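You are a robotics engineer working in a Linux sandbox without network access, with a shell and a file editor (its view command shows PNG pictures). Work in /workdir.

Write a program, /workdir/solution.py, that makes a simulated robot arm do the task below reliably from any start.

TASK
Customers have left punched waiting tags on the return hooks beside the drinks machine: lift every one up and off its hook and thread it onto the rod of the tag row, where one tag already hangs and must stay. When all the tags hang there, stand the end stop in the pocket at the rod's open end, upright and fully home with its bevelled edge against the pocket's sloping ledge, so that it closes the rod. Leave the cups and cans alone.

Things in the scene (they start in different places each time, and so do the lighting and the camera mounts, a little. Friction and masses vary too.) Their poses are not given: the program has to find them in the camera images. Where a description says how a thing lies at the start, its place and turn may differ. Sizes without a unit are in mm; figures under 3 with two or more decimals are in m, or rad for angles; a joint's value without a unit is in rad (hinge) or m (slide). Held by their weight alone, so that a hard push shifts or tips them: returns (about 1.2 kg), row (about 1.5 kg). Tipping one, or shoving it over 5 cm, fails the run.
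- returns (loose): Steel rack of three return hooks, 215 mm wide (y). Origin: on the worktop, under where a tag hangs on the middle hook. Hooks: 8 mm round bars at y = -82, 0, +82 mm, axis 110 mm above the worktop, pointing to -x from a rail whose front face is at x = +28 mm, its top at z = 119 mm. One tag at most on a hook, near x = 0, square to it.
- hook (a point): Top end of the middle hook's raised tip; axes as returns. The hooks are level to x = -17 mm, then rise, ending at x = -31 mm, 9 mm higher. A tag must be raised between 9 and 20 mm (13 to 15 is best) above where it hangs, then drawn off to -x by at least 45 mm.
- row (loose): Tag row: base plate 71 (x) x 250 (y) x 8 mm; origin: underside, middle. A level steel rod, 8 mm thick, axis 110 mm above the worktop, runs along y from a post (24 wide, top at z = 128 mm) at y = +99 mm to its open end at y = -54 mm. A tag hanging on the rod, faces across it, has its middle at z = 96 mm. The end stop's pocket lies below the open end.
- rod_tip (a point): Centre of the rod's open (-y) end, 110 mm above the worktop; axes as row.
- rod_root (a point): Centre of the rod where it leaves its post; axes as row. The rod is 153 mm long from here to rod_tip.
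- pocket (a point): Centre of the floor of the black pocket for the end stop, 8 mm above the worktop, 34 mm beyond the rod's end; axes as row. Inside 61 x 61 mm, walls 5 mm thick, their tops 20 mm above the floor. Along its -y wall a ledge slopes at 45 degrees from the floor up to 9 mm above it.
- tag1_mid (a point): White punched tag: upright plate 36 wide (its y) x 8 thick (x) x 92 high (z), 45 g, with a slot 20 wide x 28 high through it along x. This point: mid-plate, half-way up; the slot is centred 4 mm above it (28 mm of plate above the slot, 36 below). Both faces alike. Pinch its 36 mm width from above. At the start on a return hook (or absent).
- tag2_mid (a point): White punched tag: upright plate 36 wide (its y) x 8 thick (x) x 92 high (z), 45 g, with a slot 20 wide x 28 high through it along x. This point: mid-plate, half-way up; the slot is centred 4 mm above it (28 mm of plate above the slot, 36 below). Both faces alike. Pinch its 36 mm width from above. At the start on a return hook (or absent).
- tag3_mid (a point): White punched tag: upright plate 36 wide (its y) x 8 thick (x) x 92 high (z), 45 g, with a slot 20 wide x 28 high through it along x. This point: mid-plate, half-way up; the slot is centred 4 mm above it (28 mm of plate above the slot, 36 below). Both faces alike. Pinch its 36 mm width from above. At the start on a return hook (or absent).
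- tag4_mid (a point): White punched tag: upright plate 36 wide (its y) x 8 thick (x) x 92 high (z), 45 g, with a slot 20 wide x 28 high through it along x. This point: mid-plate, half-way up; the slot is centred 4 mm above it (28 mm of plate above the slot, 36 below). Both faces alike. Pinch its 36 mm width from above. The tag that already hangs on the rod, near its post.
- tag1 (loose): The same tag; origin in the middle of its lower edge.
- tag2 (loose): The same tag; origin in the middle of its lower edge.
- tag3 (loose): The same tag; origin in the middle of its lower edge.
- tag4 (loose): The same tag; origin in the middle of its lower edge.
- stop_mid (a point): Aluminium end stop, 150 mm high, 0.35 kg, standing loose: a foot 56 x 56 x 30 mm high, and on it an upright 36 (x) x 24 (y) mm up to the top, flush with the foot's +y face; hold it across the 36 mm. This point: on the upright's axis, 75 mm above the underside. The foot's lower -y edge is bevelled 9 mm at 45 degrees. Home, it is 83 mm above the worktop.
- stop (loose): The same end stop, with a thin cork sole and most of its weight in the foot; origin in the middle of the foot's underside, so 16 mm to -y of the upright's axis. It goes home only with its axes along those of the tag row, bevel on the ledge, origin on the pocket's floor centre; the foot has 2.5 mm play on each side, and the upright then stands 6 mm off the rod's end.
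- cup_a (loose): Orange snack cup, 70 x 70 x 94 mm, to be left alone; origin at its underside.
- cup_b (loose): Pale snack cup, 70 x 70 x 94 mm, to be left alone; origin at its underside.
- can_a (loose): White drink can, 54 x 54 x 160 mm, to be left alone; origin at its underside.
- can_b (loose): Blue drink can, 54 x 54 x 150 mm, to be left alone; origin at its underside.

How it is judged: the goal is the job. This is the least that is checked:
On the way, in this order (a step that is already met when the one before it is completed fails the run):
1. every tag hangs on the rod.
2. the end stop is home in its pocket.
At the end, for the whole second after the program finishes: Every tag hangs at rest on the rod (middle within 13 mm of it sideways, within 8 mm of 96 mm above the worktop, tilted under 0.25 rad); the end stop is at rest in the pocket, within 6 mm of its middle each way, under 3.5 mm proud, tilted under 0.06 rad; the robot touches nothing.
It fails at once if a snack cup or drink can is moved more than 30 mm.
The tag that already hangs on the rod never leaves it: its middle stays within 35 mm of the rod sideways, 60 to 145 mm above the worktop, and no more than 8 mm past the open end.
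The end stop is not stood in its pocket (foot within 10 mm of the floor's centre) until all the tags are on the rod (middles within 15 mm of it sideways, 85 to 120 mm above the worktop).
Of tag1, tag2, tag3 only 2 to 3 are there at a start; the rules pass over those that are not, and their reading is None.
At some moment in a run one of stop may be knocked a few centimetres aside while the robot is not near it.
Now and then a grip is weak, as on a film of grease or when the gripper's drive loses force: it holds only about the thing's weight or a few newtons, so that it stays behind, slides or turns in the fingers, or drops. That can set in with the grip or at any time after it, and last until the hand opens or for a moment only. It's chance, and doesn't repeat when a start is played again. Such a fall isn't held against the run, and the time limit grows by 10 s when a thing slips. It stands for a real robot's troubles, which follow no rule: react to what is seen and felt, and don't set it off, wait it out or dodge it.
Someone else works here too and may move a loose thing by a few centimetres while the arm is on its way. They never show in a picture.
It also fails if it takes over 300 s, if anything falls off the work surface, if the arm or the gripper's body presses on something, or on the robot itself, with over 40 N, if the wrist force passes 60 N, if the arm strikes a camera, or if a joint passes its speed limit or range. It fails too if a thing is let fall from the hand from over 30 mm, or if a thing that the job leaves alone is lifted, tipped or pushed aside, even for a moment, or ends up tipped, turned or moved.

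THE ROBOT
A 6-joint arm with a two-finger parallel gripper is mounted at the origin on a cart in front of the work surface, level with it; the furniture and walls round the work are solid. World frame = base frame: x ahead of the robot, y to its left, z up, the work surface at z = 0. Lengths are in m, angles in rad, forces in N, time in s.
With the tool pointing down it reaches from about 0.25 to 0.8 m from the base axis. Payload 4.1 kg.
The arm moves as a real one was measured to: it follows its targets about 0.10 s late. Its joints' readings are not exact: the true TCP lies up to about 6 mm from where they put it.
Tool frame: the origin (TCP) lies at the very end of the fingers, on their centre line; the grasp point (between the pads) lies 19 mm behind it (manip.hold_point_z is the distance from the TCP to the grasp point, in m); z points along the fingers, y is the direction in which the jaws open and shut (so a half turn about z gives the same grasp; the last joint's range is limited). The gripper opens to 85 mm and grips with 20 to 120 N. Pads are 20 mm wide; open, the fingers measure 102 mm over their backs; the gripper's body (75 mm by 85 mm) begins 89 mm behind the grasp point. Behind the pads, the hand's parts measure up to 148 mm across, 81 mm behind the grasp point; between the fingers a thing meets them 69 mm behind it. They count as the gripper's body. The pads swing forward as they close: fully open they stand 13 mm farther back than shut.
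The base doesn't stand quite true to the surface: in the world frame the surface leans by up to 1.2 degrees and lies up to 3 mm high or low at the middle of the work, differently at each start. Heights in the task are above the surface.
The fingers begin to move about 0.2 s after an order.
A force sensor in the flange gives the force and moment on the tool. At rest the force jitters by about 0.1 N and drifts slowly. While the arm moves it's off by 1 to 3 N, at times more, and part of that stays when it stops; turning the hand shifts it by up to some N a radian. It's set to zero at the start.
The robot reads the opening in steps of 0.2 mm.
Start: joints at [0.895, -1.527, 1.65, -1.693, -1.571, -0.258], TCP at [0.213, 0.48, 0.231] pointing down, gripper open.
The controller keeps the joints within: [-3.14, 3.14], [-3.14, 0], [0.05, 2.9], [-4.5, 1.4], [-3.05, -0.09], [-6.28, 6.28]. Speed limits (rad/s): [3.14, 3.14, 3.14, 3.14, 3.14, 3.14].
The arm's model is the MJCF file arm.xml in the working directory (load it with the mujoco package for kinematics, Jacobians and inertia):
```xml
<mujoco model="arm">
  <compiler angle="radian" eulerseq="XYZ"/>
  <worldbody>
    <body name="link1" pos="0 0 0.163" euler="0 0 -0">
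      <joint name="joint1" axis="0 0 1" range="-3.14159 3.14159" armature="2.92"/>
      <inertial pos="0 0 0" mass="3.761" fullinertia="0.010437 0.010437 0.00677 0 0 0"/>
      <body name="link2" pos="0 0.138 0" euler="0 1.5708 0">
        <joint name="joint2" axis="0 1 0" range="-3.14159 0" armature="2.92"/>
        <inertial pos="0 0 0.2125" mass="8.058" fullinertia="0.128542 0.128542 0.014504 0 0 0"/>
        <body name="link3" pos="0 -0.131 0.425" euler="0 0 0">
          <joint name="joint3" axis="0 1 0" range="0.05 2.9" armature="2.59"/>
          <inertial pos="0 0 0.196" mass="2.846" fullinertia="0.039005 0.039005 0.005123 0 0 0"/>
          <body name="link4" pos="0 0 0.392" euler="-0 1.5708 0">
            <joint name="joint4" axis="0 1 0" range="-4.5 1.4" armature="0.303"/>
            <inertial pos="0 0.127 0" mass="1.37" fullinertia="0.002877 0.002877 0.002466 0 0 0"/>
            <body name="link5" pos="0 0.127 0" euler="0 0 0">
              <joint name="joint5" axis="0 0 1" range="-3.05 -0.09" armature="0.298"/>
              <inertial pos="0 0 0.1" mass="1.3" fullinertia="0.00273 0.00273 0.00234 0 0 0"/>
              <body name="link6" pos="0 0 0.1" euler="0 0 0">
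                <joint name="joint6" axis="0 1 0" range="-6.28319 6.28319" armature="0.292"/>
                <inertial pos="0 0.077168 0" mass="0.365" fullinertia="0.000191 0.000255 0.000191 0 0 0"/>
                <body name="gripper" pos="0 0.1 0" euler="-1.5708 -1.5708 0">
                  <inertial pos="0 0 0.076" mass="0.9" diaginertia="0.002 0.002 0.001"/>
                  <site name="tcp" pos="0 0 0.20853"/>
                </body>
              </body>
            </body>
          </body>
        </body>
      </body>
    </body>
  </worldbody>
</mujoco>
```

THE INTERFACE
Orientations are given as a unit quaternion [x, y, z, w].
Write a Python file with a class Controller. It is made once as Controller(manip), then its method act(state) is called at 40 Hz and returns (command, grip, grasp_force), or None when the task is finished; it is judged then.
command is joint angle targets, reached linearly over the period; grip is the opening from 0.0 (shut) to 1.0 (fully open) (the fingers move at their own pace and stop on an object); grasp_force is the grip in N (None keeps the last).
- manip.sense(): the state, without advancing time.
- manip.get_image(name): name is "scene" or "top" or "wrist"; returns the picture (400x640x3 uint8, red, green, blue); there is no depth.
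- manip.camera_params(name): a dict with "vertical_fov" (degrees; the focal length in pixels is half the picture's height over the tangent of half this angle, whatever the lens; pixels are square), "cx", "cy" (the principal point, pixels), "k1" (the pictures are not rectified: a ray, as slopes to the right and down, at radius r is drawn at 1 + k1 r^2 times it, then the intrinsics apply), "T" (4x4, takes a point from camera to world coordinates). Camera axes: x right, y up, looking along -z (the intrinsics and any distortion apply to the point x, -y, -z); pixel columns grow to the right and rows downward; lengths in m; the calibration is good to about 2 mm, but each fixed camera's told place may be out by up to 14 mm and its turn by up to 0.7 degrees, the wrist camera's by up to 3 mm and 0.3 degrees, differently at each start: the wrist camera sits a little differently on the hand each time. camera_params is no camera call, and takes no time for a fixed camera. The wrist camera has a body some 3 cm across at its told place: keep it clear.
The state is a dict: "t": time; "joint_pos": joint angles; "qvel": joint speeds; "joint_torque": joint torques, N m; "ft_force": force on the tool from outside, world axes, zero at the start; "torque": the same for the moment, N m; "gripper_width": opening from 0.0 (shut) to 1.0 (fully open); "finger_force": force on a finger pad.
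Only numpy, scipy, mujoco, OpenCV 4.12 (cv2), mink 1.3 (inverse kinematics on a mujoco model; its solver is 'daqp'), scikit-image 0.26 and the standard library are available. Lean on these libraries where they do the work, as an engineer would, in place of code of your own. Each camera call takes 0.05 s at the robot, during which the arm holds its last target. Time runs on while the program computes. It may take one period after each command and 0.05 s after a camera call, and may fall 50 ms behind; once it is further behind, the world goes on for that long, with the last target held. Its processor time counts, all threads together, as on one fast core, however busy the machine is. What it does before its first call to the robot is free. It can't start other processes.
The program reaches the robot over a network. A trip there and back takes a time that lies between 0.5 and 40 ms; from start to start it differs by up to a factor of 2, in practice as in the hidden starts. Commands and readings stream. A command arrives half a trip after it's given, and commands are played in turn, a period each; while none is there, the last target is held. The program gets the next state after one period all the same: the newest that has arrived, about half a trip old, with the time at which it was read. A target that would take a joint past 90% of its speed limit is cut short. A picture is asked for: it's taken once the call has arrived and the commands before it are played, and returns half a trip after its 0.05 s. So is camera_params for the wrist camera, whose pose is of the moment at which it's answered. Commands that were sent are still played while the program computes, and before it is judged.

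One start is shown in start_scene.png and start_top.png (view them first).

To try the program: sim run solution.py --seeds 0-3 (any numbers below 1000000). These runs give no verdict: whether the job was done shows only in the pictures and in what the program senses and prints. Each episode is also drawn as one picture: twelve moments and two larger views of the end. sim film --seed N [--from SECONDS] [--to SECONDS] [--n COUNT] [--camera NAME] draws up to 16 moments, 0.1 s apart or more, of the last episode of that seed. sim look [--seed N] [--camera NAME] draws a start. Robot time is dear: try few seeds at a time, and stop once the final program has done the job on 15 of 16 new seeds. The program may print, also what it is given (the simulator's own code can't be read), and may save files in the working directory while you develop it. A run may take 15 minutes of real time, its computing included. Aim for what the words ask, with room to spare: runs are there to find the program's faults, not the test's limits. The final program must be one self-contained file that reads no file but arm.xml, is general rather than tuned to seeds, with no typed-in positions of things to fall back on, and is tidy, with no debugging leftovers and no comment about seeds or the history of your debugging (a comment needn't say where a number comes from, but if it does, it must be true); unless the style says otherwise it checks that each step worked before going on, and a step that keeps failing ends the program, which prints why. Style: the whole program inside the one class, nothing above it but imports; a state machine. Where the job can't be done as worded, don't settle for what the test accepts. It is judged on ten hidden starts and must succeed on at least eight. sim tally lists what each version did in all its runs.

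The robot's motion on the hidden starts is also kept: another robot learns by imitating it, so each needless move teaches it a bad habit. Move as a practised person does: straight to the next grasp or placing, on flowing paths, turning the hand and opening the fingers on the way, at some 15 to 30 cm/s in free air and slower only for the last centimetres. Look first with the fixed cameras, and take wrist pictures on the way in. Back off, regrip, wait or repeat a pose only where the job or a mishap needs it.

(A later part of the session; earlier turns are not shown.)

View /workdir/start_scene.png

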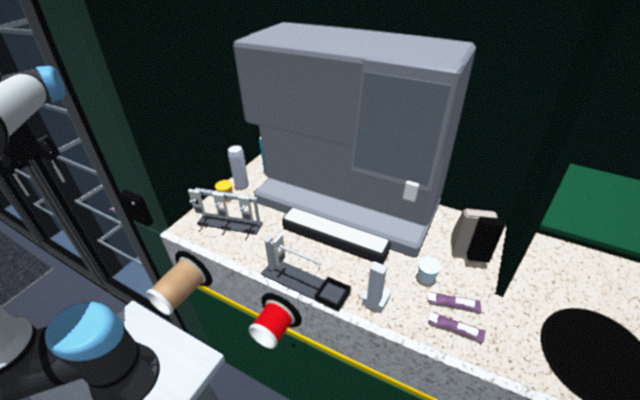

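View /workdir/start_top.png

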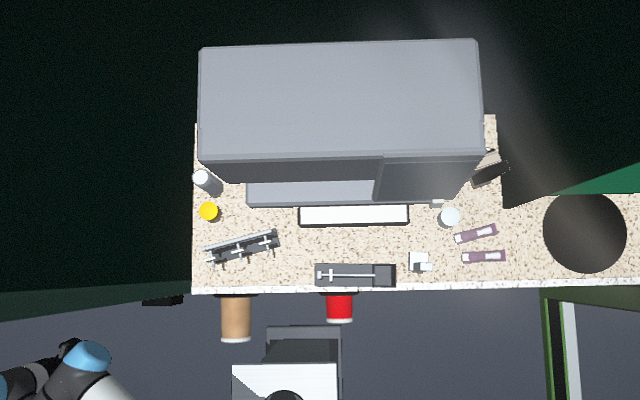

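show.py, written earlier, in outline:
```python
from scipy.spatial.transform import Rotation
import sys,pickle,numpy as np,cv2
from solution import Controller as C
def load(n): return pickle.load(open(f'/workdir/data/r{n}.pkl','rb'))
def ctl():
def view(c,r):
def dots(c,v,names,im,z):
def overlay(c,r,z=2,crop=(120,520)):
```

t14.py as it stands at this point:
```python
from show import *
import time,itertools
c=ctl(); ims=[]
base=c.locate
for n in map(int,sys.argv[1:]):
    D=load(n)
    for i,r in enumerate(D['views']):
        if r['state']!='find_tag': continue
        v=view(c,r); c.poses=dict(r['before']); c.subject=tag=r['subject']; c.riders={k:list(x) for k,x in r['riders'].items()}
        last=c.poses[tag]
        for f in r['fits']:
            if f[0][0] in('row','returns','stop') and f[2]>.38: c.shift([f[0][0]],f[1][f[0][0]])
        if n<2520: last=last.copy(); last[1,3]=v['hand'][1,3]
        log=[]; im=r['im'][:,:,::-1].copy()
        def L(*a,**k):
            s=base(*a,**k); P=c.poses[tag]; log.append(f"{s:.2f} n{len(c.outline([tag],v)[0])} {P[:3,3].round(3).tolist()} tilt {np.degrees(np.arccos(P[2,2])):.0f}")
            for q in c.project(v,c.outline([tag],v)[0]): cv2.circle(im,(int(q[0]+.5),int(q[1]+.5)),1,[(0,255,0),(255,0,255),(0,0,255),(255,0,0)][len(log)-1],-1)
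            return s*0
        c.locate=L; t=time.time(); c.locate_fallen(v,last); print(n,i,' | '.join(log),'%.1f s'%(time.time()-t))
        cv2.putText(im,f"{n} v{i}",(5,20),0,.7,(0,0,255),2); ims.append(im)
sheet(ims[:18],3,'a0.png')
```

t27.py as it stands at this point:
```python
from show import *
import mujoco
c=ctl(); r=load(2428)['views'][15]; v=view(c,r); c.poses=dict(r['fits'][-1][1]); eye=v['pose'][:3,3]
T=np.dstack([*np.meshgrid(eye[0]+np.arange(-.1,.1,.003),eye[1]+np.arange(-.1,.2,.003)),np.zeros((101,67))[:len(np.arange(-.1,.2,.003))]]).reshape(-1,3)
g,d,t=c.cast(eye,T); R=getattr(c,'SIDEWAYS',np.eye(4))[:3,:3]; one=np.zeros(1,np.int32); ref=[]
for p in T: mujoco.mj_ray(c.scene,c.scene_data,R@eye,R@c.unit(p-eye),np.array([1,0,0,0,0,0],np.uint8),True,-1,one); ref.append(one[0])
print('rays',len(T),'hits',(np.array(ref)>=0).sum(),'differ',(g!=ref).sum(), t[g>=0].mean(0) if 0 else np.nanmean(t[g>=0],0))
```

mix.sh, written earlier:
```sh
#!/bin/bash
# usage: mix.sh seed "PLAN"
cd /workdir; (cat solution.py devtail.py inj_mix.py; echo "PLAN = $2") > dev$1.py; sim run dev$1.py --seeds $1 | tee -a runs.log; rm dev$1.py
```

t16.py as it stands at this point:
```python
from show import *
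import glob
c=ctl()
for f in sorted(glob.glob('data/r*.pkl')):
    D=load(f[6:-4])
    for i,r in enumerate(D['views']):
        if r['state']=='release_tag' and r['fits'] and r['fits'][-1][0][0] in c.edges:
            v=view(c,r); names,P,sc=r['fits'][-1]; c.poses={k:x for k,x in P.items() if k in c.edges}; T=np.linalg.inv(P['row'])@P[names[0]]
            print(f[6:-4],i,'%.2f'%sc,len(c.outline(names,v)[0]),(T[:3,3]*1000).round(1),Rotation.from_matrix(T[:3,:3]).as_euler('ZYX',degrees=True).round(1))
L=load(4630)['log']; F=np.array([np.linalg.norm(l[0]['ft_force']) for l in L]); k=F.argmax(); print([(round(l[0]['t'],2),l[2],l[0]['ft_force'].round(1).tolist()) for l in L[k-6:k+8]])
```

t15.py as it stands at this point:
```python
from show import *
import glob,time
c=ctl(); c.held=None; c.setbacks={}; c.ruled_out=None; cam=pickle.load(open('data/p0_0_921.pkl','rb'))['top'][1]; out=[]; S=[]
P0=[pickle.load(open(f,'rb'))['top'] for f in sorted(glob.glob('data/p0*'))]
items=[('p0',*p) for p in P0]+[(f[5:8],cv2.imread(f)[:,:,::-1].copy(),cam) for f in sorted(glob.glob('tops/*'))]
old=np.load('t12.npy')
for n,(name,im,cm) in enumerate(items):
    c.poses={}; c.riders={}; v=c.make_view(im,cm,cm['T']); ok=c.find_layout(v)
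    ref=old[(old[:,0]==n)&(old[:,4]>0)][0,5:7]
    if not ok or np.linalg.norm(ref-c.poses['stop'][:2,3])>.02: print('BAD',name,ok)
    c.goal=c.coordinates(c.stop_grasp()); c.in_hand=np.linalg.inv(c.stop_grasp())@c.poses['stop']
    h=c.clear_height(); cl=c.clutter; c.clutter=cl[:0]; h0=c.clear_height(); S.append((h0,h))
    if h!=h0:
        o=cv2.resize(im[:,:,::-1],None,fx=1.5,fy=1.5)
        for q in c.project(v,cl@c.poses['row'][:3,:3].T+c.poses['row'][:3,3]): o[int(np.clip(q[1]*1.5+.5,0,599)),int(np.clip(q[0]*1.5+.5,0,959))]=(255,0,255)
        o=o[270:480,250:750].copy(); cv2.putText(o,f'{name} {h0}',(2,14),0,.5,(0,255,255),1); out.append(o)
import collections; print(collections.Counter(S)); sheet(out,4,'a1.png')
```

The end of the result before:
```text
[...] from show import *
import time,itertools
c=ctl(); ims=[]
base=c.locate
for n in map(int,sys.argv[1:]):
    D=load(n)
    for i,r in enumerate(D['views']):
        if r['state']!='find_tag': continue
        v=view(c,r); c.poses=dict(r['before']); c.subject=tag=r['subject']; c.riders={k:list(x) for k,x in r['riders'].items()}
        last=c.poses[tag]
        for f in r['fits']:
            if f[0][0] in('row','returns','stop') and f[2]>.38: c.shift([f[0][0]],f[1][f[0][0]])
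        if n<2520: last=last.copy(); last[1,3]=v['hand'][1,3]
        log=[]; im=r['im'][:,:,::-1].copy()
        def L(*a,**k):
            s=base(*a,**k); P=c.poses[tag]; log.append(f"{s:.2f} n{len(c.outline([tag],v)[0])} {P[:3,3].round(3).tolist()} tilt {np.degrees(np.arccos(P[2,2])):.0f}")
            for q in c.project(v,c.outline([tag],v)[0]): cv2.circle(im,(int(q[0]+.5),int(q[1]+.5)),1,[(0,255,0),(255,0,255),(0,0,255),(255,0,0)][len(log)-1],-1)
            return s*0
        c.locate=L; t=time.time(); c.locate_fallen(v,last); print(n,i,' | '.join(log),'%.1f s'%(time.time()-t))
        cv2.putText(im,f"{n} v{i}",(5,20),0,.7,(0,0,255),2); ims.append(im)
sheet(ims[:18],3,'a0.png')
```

```bash
cd /workdir && sed -i 's/c.held=None; c.setbacks={}/c.held=None; c.goal=np.array([0,0,0,1.57,0,3.14]); c.setbacks={}/' t15.py; export OMP_NUM_THREADS=1 OPENBLAS_NUM_THREADS=1; P=$(python3 - <<'E'
from show import *
import glob
print(' '.join(f[6:-4] for f in sorted(glob.glob('data/r*.pkl')) if any(v['state']=='find_tag' for v in load(f[6:-4])['views'])))
E
); echo $P; (python3 t15.py > t15.out 2>&1 &) ; sed 's/^c=ctl()/C.TONES={**C.TONES,"white":(.1,.04)}; c=ctl()/; s/a0.png/a2.png/' t14.py > t14o.py; python3 t14o.py $P > old.out 2>&1 & python3 t14.py $P > new.out 2>&1; wait; python3 - <<'E'
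import re
for a,b in zip(open('/workdir/old.out'),open('/workdir/new.out')):
    f=lambda l:[x.split()[-8] if 0 else re.search(r'(\d\.\d\d) n',x).group(1) for x in l.split('|')]
    try: print(a.split()[:2],f(a),f(b))
    except Exception: print(a,b)
E
sleep 20; cat t15.out
```

```text
2512 2513 2516 4628 4629 4630 4632 4934 4935 5207 5211 5380 5384 5572 5573 5577 5725 5864
['2512', '6'] ['0.23', '0.28', '0.29', '0.29'] ['0.16', '0.29', '0.24', '0.27']
['2512', '10'] ['0.37', '0.27', '0.34', '0.25'] ['0.40', '0.26', '0.34', '0.26']
['2512', '11'] ['0.19', '0.27', '0.30', '0.34'] ['0.35', '0.27', '0.23', '0.31']
['2512', '12'] ['0.42', '0.19', '0.30', '0.25'] ['0.45', '0.24', '0.26', '0.27']
['2512', '13'] ['0.42', '0.25', '0.31', '0.24'] ['0.46', '0.26', '0.26', '0.28']
['2512', '14'] ['0.43', '0.26', '0.32', '0.26'] ['0.44', '0.27', '0.26', '0.28']
['2513', '5'] ['0.60', '0.31', '0.35', '0.60'] ['0.59', '0.31', '0.30', '0.60']
['2513', '8'] ['0.58', '0.35', '0.46', '0.55'] ['0.57', '0.35', '0.46', '0.54']
['2513', '11'] ['0.60', '0.34', '0.47', '0.58'] ['0.59', '0.36', '0.45', '0.58']
['2513', '14'] ['0.59', '0.37', '0.47', '0.59'] ['0.60', '0.36', '0.46', '0.58']
['2513', '17'] ['0.61', '0.33', '0.46', '0.60'] ['0.60', '0.34', '0.44', '0.58']
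['2516', '7'] ['0.53', '0.25', '0.28', '0.47'] ['0.52', '0.27', '0.30', '0.47']
['2516', '10'] ['0.54', '0.36', '0.55', '0.35'] ['0.53', '0.39', '0.54', '0.46']
['2516', '13'] ['0.31', '0.46', '0.46', '0.35'] ['0.30', '0.37', '0.47', '0.33']
['2516', '16'] ['0.28', '0.39', '0.53', '0.33'] ['0.31', '0.38', '0.52', '0.27']
['2516', '19'] ['0.31', '0.39', '0.53', '0.32'] ['0.31', '0.39', '0.54', '0.32']
['4628', '5'] ['0.24', '0.29', '0.32', '0.24'] ['0.23', '0.29', '0.30', '0.24']
['4628', '6'] ['0.24', '0.28', '0.33', '0.23'] ['0.23', '0.26', '0.31', '0.24']
['4628', '7'] ['0.25', '0.24', '0.30', '0.25'] ['0.23', '0.28', '0.28', '0.26']
['4628', '8'] ['0.23', '0.28', '0.30', '0.22'] ['0.22', '0.28', '0.26', '0.23']
['4628', '9'] ['0.26', '0.16', '0.32', '0.26'] ['0.25', '0.17', '0.31', '0.24']
['4629', '5'] ['0.24', '0.25', '0.27', '0.31'] ['0.23', '0.24', '0.26', '0.25']
['4629', '6'] ['0.25', '0.25', '0.28', '0.22'] ['0.25', '0.21', '0.23', '0.23']
['4629', '7'] ['0.28', '0.24', '0.27', '0.25'] ['0.21', '0.22', '0.25', '0.25']
['4629', '9'] ['0.22', '0.28', '0.27', '0.27'] ['0.22', '0.28', '0.23', '0.26']
['4629', '10'] ['0.20', '0.26', '0.36', '0.22'] ['0.20', '0.26', '0.25', '0.23']
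['4630', '6'] ['0.43', '0.24', '0.27', '0.44'] ['0.42', '0.26', '0.23', '0.43']
['4630', '10'] ['0.57', '0.43', '0.27', '0.45'] ['0.57', '0.42', '0.24', '0.48']
['4630', '16'] ['0.19', '0.28', '0.30', '0.31'] ['0.15', '0.25', '0.27', '0.31']
['4630', '17'] ['0.21', '0.37', '0.27', '0.23'] ['0.20', '0.38', '0.23', '0.22']
['4632', '7'] ['0.22', '0.64', '0.26', '0.25'] ['0.20', '0.64', '0.26', '0.26']
['4632', '8'] ['0.26', '0.69', '0.28', '0.28'] ['0.21', '0.69', '0.25', '0.28']
['4632', '9'] ['0.22', '0.60', '0.32', '0.22'] ['0.22', '0.59', '0.23', '0.22']
['4632', '10'] ['0.22', '0.71', '0.30', '0.23'] ['0.18', '0.70', '0.29', '0.25']
['4632', '11'] ['0.23', '0.63', '0.29', '0.22'] ['0.23', '0.58', '0.28', '0.23']
['4934', '13'] ['0.17', '0.58', '0.30', '0.27'] ['0.23', '0.58', '0.28', '0.33']
['4935', '5'] ['0.25', '0.26', '0.32', '0.24'] ['0.24', '0.27', '0.30', '0.26']
['4935', '6'] ['0.26', '0.27', '0.27', '0.35'] ['0.22', '0.29', '0.27', '0.30']
['4935', '7'] ['0.24', '0.23', '0.33', '0.27'] ['0.19', '0.23', '0.32', '0.26']
['4935', '8'] ['0.26', '0.38', '0.30', '0.24'] ['0.26', '0.39', '0.26', '0.25']
['4935', '9'] ['0.23', '0.24', '0.34', '0.27'] ['0.23', '0.21', '0.32', '0.25']
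['5207', '7'] ['0.22', '0.32', '0.29', '0.27'] ['0.20', '0.33', '0.24', '0.27']
['5207', '8'] ['0.22', '0.29', '0.32', '0.23'] ['0.21', '0.28', '0.30', '0.21']
['5207', '9'] ['0.26', '0.25', '0.33', '0.26'] ['0.26', '0.22', '0.29', '0.26']
['5207', '10'] ['0.25', '0.36', '0.29', '0.24'] ['0.24', '0.36', '0.29', '0.25']
['5207', '11'] ['0.29', '0.27', '0.32', '0.28'] ['0.26', '0.25', '0.32', '0.26']
['5211', '5'] ['0.54', '0.29', '0.27', '0.47'] ['0.52', '0.28', '0.23', '0.45']
['5380', '15'] ['0.45', '0.31', '0.27', '0.39'] ['0.45', '0.32', '0.23', '0.38']
['5384', '5'] ['0.24', '0.24', '0.32', '0.26'] ['0.21', '0.27', '0.31', '0.25']
['5384', '6'] ['0.21', '0.27', '0.53', '0.25'] ['0.28', '0.30', '0.52', '0.24']
['5384', '7'] ['0.20', '0.27', '0.49', '0.33'] ['0.18', '0.29', '0.47', '0.33']
['5384', '8'] ['0.23', '0.32', '0.28', '0.25'] ['0.24', '0.32', '0.23', '0.25']
['5384', '9'] ['0.24', '0.35', '0.54', '0.25'] ['0.23', '0.35', '0.53', '0.26']
['5572', '10'] ['0.60', '0.31', '0.31', '0.42'] ['0.60', '0.31', '0.27', '0.39']
['5572', '11'] ['0.59', '0.36', '0.34', '0.54'] ['0.59', '0.36', '0.25', '0.54']
['5572', '12'] ['0.58', '0.32', '0.32', '0.51'] ['0.59', '0.34', '0.30', '0.52']
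['5572', '13'] ['0.59', '0.32', '0.33', '0.49'] ['0.60', '0.33', '0.27', '0.51']
['5572', '14'] ['0.59', '0.32', '0.32', '0.51'] ['0.60', '0.33', '0.29', '0.52']
['5573', '6'] ['0.57', '0.25', '0.23', '0.53'] ['0.61', '0.31', '0.23', '0.52']
['5573', '7'] ['0.66', '0.31', '0.25', '0.55'] ['0.63', '0.31', '0.24', '0.54']
['5573', '8'] ['0.56', '0.30', '0.25', '0.55'] ['0.59', '0.32', '0.24', '0.55']
['5573', '9'] ['0.53', '0.31', '0.28', '0.55'] ['0.54', '0.32', '0.22', '0.54']
['5573', '10'] ['0.53', '0.30', '0.24', '0.55'] ['0.52', '0.32', '0.25', '0.55']
['5577', '5'] ['0.26', '0.28', '0.27', '0.24'] ['0.26', '0.29', '0.26', '0.22']
['5577', '6'] ['0.23', '0.25', '0.23', '0.25'] ['0.22', '0.26', '0.23', '0.24']
['5577', '7'] ['0.15', '0.27', '0.27', '0.33'] ['0.16', '0.26', '0.23', '0.32']
['5577', '8'] ['0.29', '0.28', '0.28', '0.25'] ['0.27', '0.28', '0.27', '0.24']
['5577', '9'] ['0.22', '0.33', '0.25', '0.23'] ['0.21', '0.34', '0.18', '0.19']
['5725', '5'] ['0.19', '0.33', '0.56', '0.23'] ['0.19', '0.30', '0.53', '0.22']
['5725', '6'] ['0.50', '0.23', '0.28', '0.43'] ['0.46', '0.27', '0.28', '0.40']
['5864', '5'] ['0.19', '0.34', '0.53', '0.24'] ['0.19', '0.32', '0.52', '0.25']
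['5864', '6'] ['0.21', '0.33', '0.53', '0.26'] ['0.20', '0.30', '0.51', '0.26']
['5864', '7'] ['0.22', '0.33', '0.58', '0.25'] ['0.21', '0.29', '0.53', '0.25']
['5864', '8'] ['0.23', '0.33', '0.57', '0.25'] ['0.22', '0.30', '0.54', '0.21']
['5864', '9'] ['0.21', '0.34', '0.56', '0.25'] ['0.20', '0.31', '0.53', '0.20']
Counter({(0.062, 0.062): 88, (0.142, 0.142): 54, (0.142, 0.17): 4, (0.062, 0.17): 2})
```

```bash
cd /workdir && for s in 221 111 149 205; do ./mix.sh $s "[]" > o$s & done; wait; for s in 221 111 149 205; do grep -v "  v[0-9]* \|INJECT" o$s | grep -v ">> \(unhook\|bring_tag\|thread\|release_tag\)"| cut -c1-200; done
```

```text
seed 221: ran (40.19 s, 0.5 s of it while the program computed)
  peaks (forces smoothed over 0.04 s; joint_speed as a share of its limit): {'wrist_N': 14.9, 'joint_speed': 0.8}; upsets: ['stop was moved 17 mm at 9.6 s']
  printed:
    0.03 >> survey None
    1.67 >> reach_tag left tag
    2.98 >> grasp left tag
    11.68 >> reach_tag middle tag
    13.25 >> grasp middle tag
    20.06 >> reach_tag right tag
    21.46 >> grasp right tag
    27.77 >> reach_stop stop
    29.22 >> grasp stop
    31.29 >> lift_stop stop
    31.69 >> bring_stop stop
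    35.27 >> seat_stop stop
    37.46 >> release_stop stop
    37.92 >> finish stop
    Done at 38.6 s: 3 tags threaded and the stop is home.
    saved /workdir/data/r7816.pkl
seed 221 drawn, picture: /workdir/pics/film_79_221.png
1 run
seed 111: ran (30.18 s, 0.71 s of it while the program computed)
  peaks (forces smoothed over 0.04 s; joint_speed as a share of its limit): {'wrist_N': 10.93, 'joint_speed': 0.76}
  printed:
    0.02 >> survey None
    1.86 >> reach_tag left tag
    3.12 >> grasp left tag
    12.54 >> reach_tag middle tag
    14.44 >> grasp middle tag
    21.27 >> reach_stop stop
    22.73 >> grasp stop
    23.70 >> lift_stop stop
    24.07 >> bring_stop stop
    25.32 >> seat_stop stop
    27.55 >> release_stop stop
    27.98 >> finish stop
    Done at 28.6 s: 2 tags threaded and the stop is home.
    saved /workdir/data/r7810.pkl
seed 111 drawn, picture: /workdir/pics/film_78_111.png
1 run
seed 149: ran (38.8 s, 0.42 s of it while the program computed)
  peaks (forces smoothed over 0.04 s; joint_speed as a share of its limit): {'wrist_N': 14.22, 'joint_speed': 0.74}; upsets: ['stop was moved 23 mm at 8.5 s']
  printed:
    0.02 >> survey None
    2.01 >> reach_tag left tag
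    3.17 >> grasp left tag
    10.55 >> reach_tag middle tag
    12.17 >> grasp middle tag
    18.80 >> reach_tag right tag
    20.41 >> grasp right tag
    22.1 s, right tag: it is slipping on the hook
    22.10 >> let_go right tag
    22.93 >> reach_tag right tag
    23.18 >> grasp right tag
    29.39 >> reach_stop stop
    30.73 >> grasp stop
    31.91 >> lift_stop stop
    32.29 >> bring_stop stop
    33.92 >> seat_stop stop
    36.11 >> release_stop stop
    36.57 >> finish stop
    Done at 37.2 s: 3 tags threaded and the stop is home.
    saved /workdir/data/r7809.pkl
seed 149 drawn, picture: /workdir/pics/film_77_149.png
1 run
seed 205: ran (36.35 s, 0.51 s of it while the program computed)
  peaks (forces smoothed over 0.04 s; joint_speed as a share of its limit): {'wrist_N': 11.87, 'joint_speed': 0.8}; upsets: ['stop was moved 21 mm at 8.2 s']
  printed:
    0.02 >> survey None
    1.65 >> reach_tag left tag
    3.13 >> grasp left tag
    10.44 >> reach_tag middle tag
    12.00 >> grasp middle tag
    18.76 >> reach_tag right tag
    20.14 >> grasp right tag
    26.38 >> reach_stop stop
    27.52 >> grasp stop
    28.69 >> lift_stop stop
    29.07 >> bring_stop stop
    31.52 >> seat_stop stop
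    33.66 >> release_stop stop
    34.12 >> finish stop
    Done at 34.8 s: 3 tags threaded and the stop is home.
    saved /workdir/data/r7808.pkl
seed 205 drawn, picture: /workdir/pics/film_76_205.png
1 run
```

```bash
cd /workdir && cat > t27.py <<'E'
from show import *
c=ctl()
for pid in sys.argv[1:]:
    D=load(pid); T=np.array([l[0]['t'] for l in D['log']]); F=np.array([l[0]['ft_force'] for l in D['log']]); N=[l[2] for l in D['log']]
    from scipy.ndimage import median_filter
    d=np.linalg.norm(F-median_filter(F,(41,1)),axis=1); i=0; out=[]
    while i<len(d):
        if d[i]>5:
            j=i+d[i:i+20].argmax(); out.append('%.1f %s %s'%(T[j],N[j],np.round(F[j]-median_filter(F,(41,1))[j],0))); i+=20
        else: i+=1
    print(pid,' | '.join(out))
E
python3 t27.py 7816 7810 7809 7808 7490 7486
```

View /workdir/pics/film_79_221.png

```text
7816 37.5 release_stop [-5.  4. 18.]
7810 27.6 release_stop [-4.  1. 14.]
7809 31.9 grasp [ 2.  3. 17.] | 36.2 release_stop [-4.  2. 15.]
7808 4.1 grasp [-1.  1.  5.] | 12.9 grasp [-0.  2.  6.] | 21.1 grasp [-1.  3.  5.] | 28.6 grasp [-3. -2. 19.] | 33.7 release_stop [-2.  3. 14.]
7490 36.7 release_stop [-6.  4. 19.]
7486 9.5 release_tag [-3. -3. 17.] | 27.1 release_tag [-1. -2. 11.] | 31.6 grasp [ 2.  5. 15.] | 34.9 grasp [ 2.  4. 15.] | 41.3 release_stop [-5. -0. 14.]
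```

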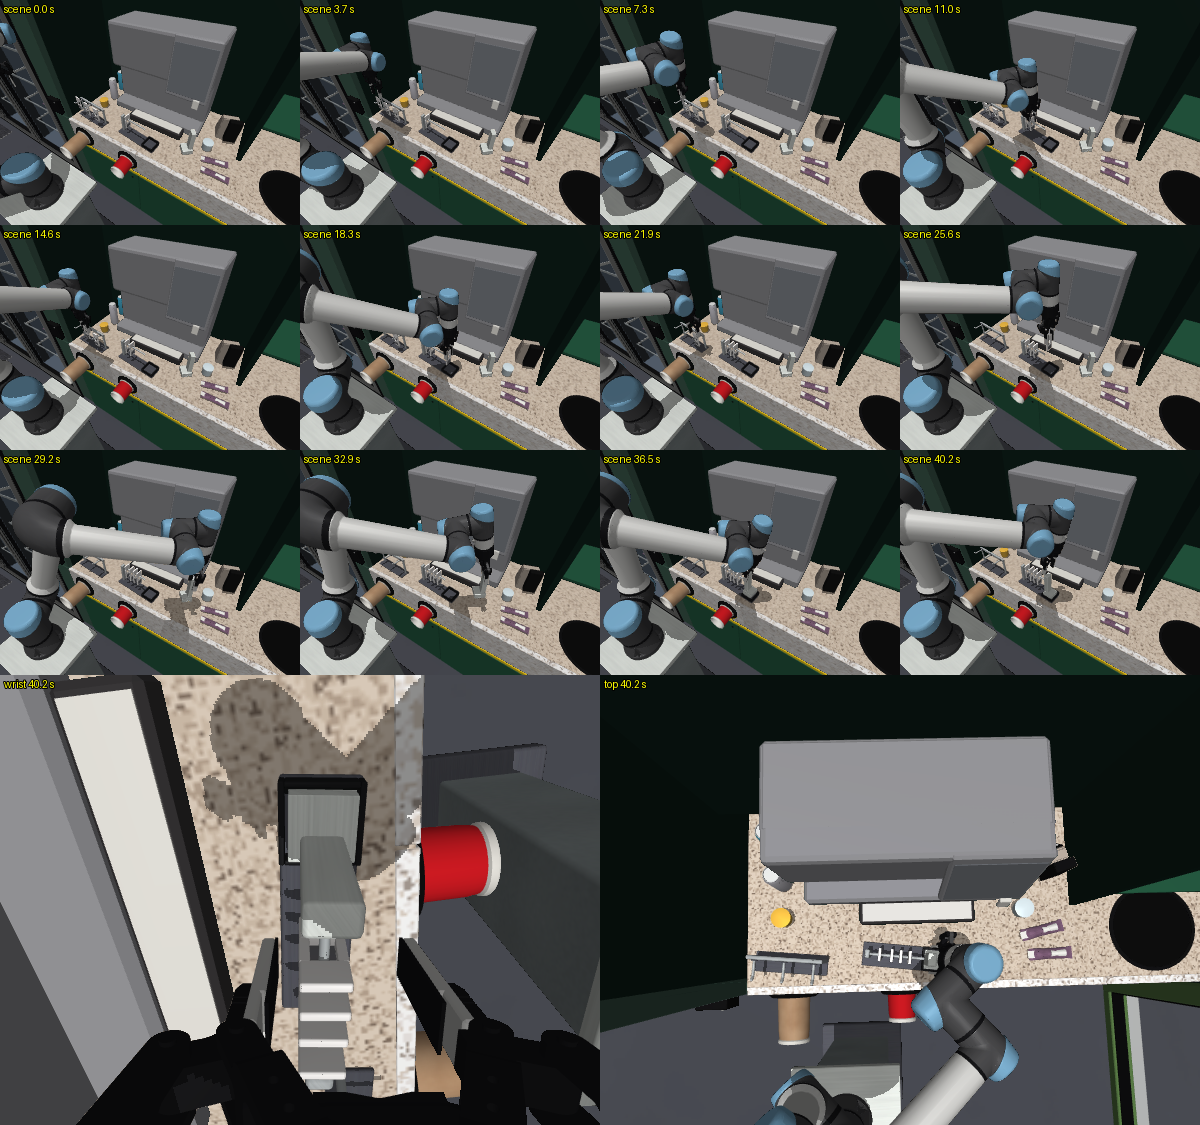

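```bash
cd /workdir && python3 - <<'E'
import ast,re
s=open('solution.py').read(); t=ast.parse(s)
print([type(n).__name__ for n in t.body])
cls=t.body[-1]
names=[n.name for n in cls.body if isinstance(n,ast.FunctionDef)]+[x.id for n in cls.body if isinstance(n,ast.Assign) for tg in n.targets for x in ast.walk(tg) if isinstance(x,ast.Name)]
print('unused',[n for n in names if len(re.findall(r'\b'+n+r'\b',s))<2])
for n in t.body[:-1]:
    for a in n.names:
        if len(re.findall(r'\b'+(a.asname or a.name)+r'\b',s))<2: print('import',a.name)
for f in ast.walk(cls):
    if isinstance(f,ast.FunctionDef):
        st={x.id for x in ast.walk(f) if isinstance(x,ast.Name) and isinstance(x.ctx,ast.Store)}|{a.arg for a in f.args.args}; ld={x.id for x in ast.walk(f) if isinstance(x,ast.Name) and isinstance(x.ctx,ast.Load)}
        if st-ld-{'_'}: print(f.name,st-ld)
print(len(s.splitlines()), max(map(len,s.splitlines())), re.findall(r'(?i)seed|debug|todo',s))
E
diff v4.py solution.py
```

```text
['ImportFrom', 'Import', 'Import', 'Import', 'Import', 'ImportFrom', 'ImportFrom', 'ImportFrom', 'ImportFrom', 'ImportFrom', 'ClassDef']
unused ['__init__']
1286 120 []
35c35,36
<     # post at its front left corner. With the fingertips at y < LANE the whole hand passes that post.
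---
>     # post at its front left corner. With the fingertips at y < LANE the whole hand passes that post. The machine's
>     # card reader juts out above a low hand's knuckles; the hand's axis must keep READER_BERTH from its middle.
36a38
>     READER, READER_BERTH = (0.595, -0.432), 0.068
58c60
<              "white": (0.1, 0.04), "label": (-0.5, -0.03), "finger": (-0.5, 0.0), "linkage": (np.nan, np.nan)}
---
>              "white": (0.3, 0.04), "label": (-0.5, -0.03), "finger": (-0.5, 0.0), "linkage": (np.nan, np.nan)}
82c84
<         self.touched, self.threaded, self.setbacks = set(), [], {}
---
>         self.seen, self.touched, self.threaded, self.setbacks = {}, set(), [], {}
204c206,207
<         hover = hand @ self.frame((0, 0, -self.HOVER))
---
>         way_in = [*self.under_reader(hand), hand]
>         hover = way_in[0] @ self.frame((0, 0, -self.HOVER))
210c213,214
<         yield from self.go(hand, self.NEAR, lead=0.12)
---
>         for pose in way_in:
>             yield from self.go(pose, self.NEAR, lead=0.12)
296c300
<         yield from self.carry(standing @ self.frame((0, 0, 0.030)), 0.2, lead=0.03)
---
>         yield from self.carry(standing @ self.frame((0, 0, 0.015)), 0.2)
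298c302
<         if seen and self.firm and norm((self.in_hand - grasped)[:3, 3]) < 0.012:
---
>         if seen and self.firm and norm((self.in_hand - grasped)[:3, 3]) < 0.009:
307,309c311
<         lifted = self.pose_of(self.goal) @ self.in_hand
<         lifted[2, 3] = self.worktop_height(lifted) + height
<         yield from self.carry(lifted, lead=0.4)
---
>         yield from self.rise(height + self.in_hand[2, 3], lead=0.4)
522,526c524,538
<         """The hand on the stop's upright, turned about if its camera would otherwise come near the machine."""
<         hand = self.poses["stop"] @ self.frame((0, 0.016, 0.104), np.pi / 2, roll=np.pi)
<         sweeps_past = self.coordinates(hand)[3] < 0
<         too_near = hand[0, 0] > 0 and hand[0, 3] + 0.13 * hand[0, 0] > self.MACHINE_FRONT - 0.02
<         return hand @ self.frame(yaw=np.pi) if sweeps_past or too_near else hand
---
>         """The hand on the stop's upright, the way round that needs less turning and keeps the camera off the machine.
> 
>         The hand leans away from the card reader if it must.
>         """
>         def awkwardness(grip):
>             hand, placing = self.poses["stop"] @ grip, self.poses["row"] @ grip
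>             turns = np.diff([self.goal[3], self.coordinates(hand)[3], self.coordinates(placing)[3]])
>             return abs(turns).sum() + 100 * max(self.corners(hand)[0, -2:].max() + 0.045 - self.MACHINE_FRONT, 0)
> 
>         grips = [self.frame((0, 0.016, 0.104), yaw, roll=np.pi) for yaw in (np.pi / 2, -np.pi / 2)]
>         hand = self.poses["stop"] @ min(grips, key=awkwardness)
>         to_reader = self.READER - hand[:2, 3]
>         if norm(to_reader) < self.READER_BERTH:
>             return hand @ self.about(-0.015, pitch=0.18 * np.sign(to_reader @ hand[:2, 0]))
>         return hand
531c543
<             return self.stop_grasp() @ self.frame((0, 0, -self.HOVER))
---
>             return self.in_lane(self.stop_grasp() @ self.frame((0, 0, -self.HOVER)))
537c549,555
<         return self.frame((0, min(self.LANE - hand[1, 3], 0), 0)) @ hand
---
>         """The nearest pose at which the hand, however it turns or rises, passes the post and the card reader."""
>         x, y = hand[:2, 3]
>         back = min(self.READER[0] - 0.1 - x, 0) if abs(y - self.READER[1]) < 0.1 else 0
>         return self.frame((back, min(self.LANE - y, 0), 0)) @ hand
> 
>     def corners(self, hand):
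>         return (self.HAND_CORNERS @ hand[:3, :3].T + hand[:3, 3]).T
540c558
<         x, y, _ = (self.HAND_CORNERS @ hand[:3, :3].T + hand[:3, 3]).T
---
>         x, y, _ = self.corners(hand)
542a561,568
>     def under_reader(self, hand):
>         """The poses that lead in sideways to one from which the knuckles could not rise past the card reader."""
>         across = hand[:2, 3] + np.outer((-0.035, 0, 0.035), hand[:2, 1])
>         if norm(across - self.READER, axis=1).min() > self.READER_BERTH:
>             return []
>         beside = self.frame((*-0.035 * np.sign(hand[0, 0]) * hand[:2, 0], 0)) @ hand
>         return [self.in_lane(beside), beside]
> 
688c714
<             reach = max((self.HAND_CORNERS @ pose[0, :3]).max(), 0.06 - 0.33 * pose[0, 2]) + pose[0, 3]
---
>             reach = max(self.corners(pose)[0].max(), pose[0, 3] + 0.06 - 0.33 * pose[0, 2])
798c824,826
<         """Go up until the fingertips are this high over the worktop; a hand leaning by the post then leaves it."""
---
>         """Go up until the fingertips are this high over the worktop, keeping off the card reader and the post."""
>         for pose in reversed(self.under_reader(self.pose_of(self.goal))):
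>             yield from self.go(pose, self.NEAR, lead=0.15)
884c912
<         """Measure the tag on each hook that is in sight, and strike off the hooks that are empty."""
---
>         """Measure the subject on its hook. Of the other hooks in sight, strike off those never seen to carry a tag."""
886c914
<             if tag not in self.threaded:
---
>             if tag == self.subject or not (tag in self.threaded or self.seen.get(tag)):
889c917,918
<                     self.set_waiting(tag, self.hangs(tag, view, [self.on_hook(tag)], 0.016))
---
>                     self.seen[tag] = self.hangs(tag, view, [self.on_hook(tag)], 0.016)
>                     self.set_waiting(tag, self.seen[tag])
1103c1132,1135
<         """What the model shows from an eye towards each target: the geom (-1 for none), its distance and its tone."""
---
>         """What the model shows from an eye towards each target: the geom (-1 for none), its distance and its tone.
> 
>         Where there is no geom there is the worktop, or darkness past its left end.
>         """
1111a1144,1145
>         past_end = eye[1] - eye[2] * rays[1::3] / np.minimum(rays[2::3], -1e-6) > self.POST[1] + 0.006
>         tone[(geom < 0) & past_end] = self.TONES["black"]
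```

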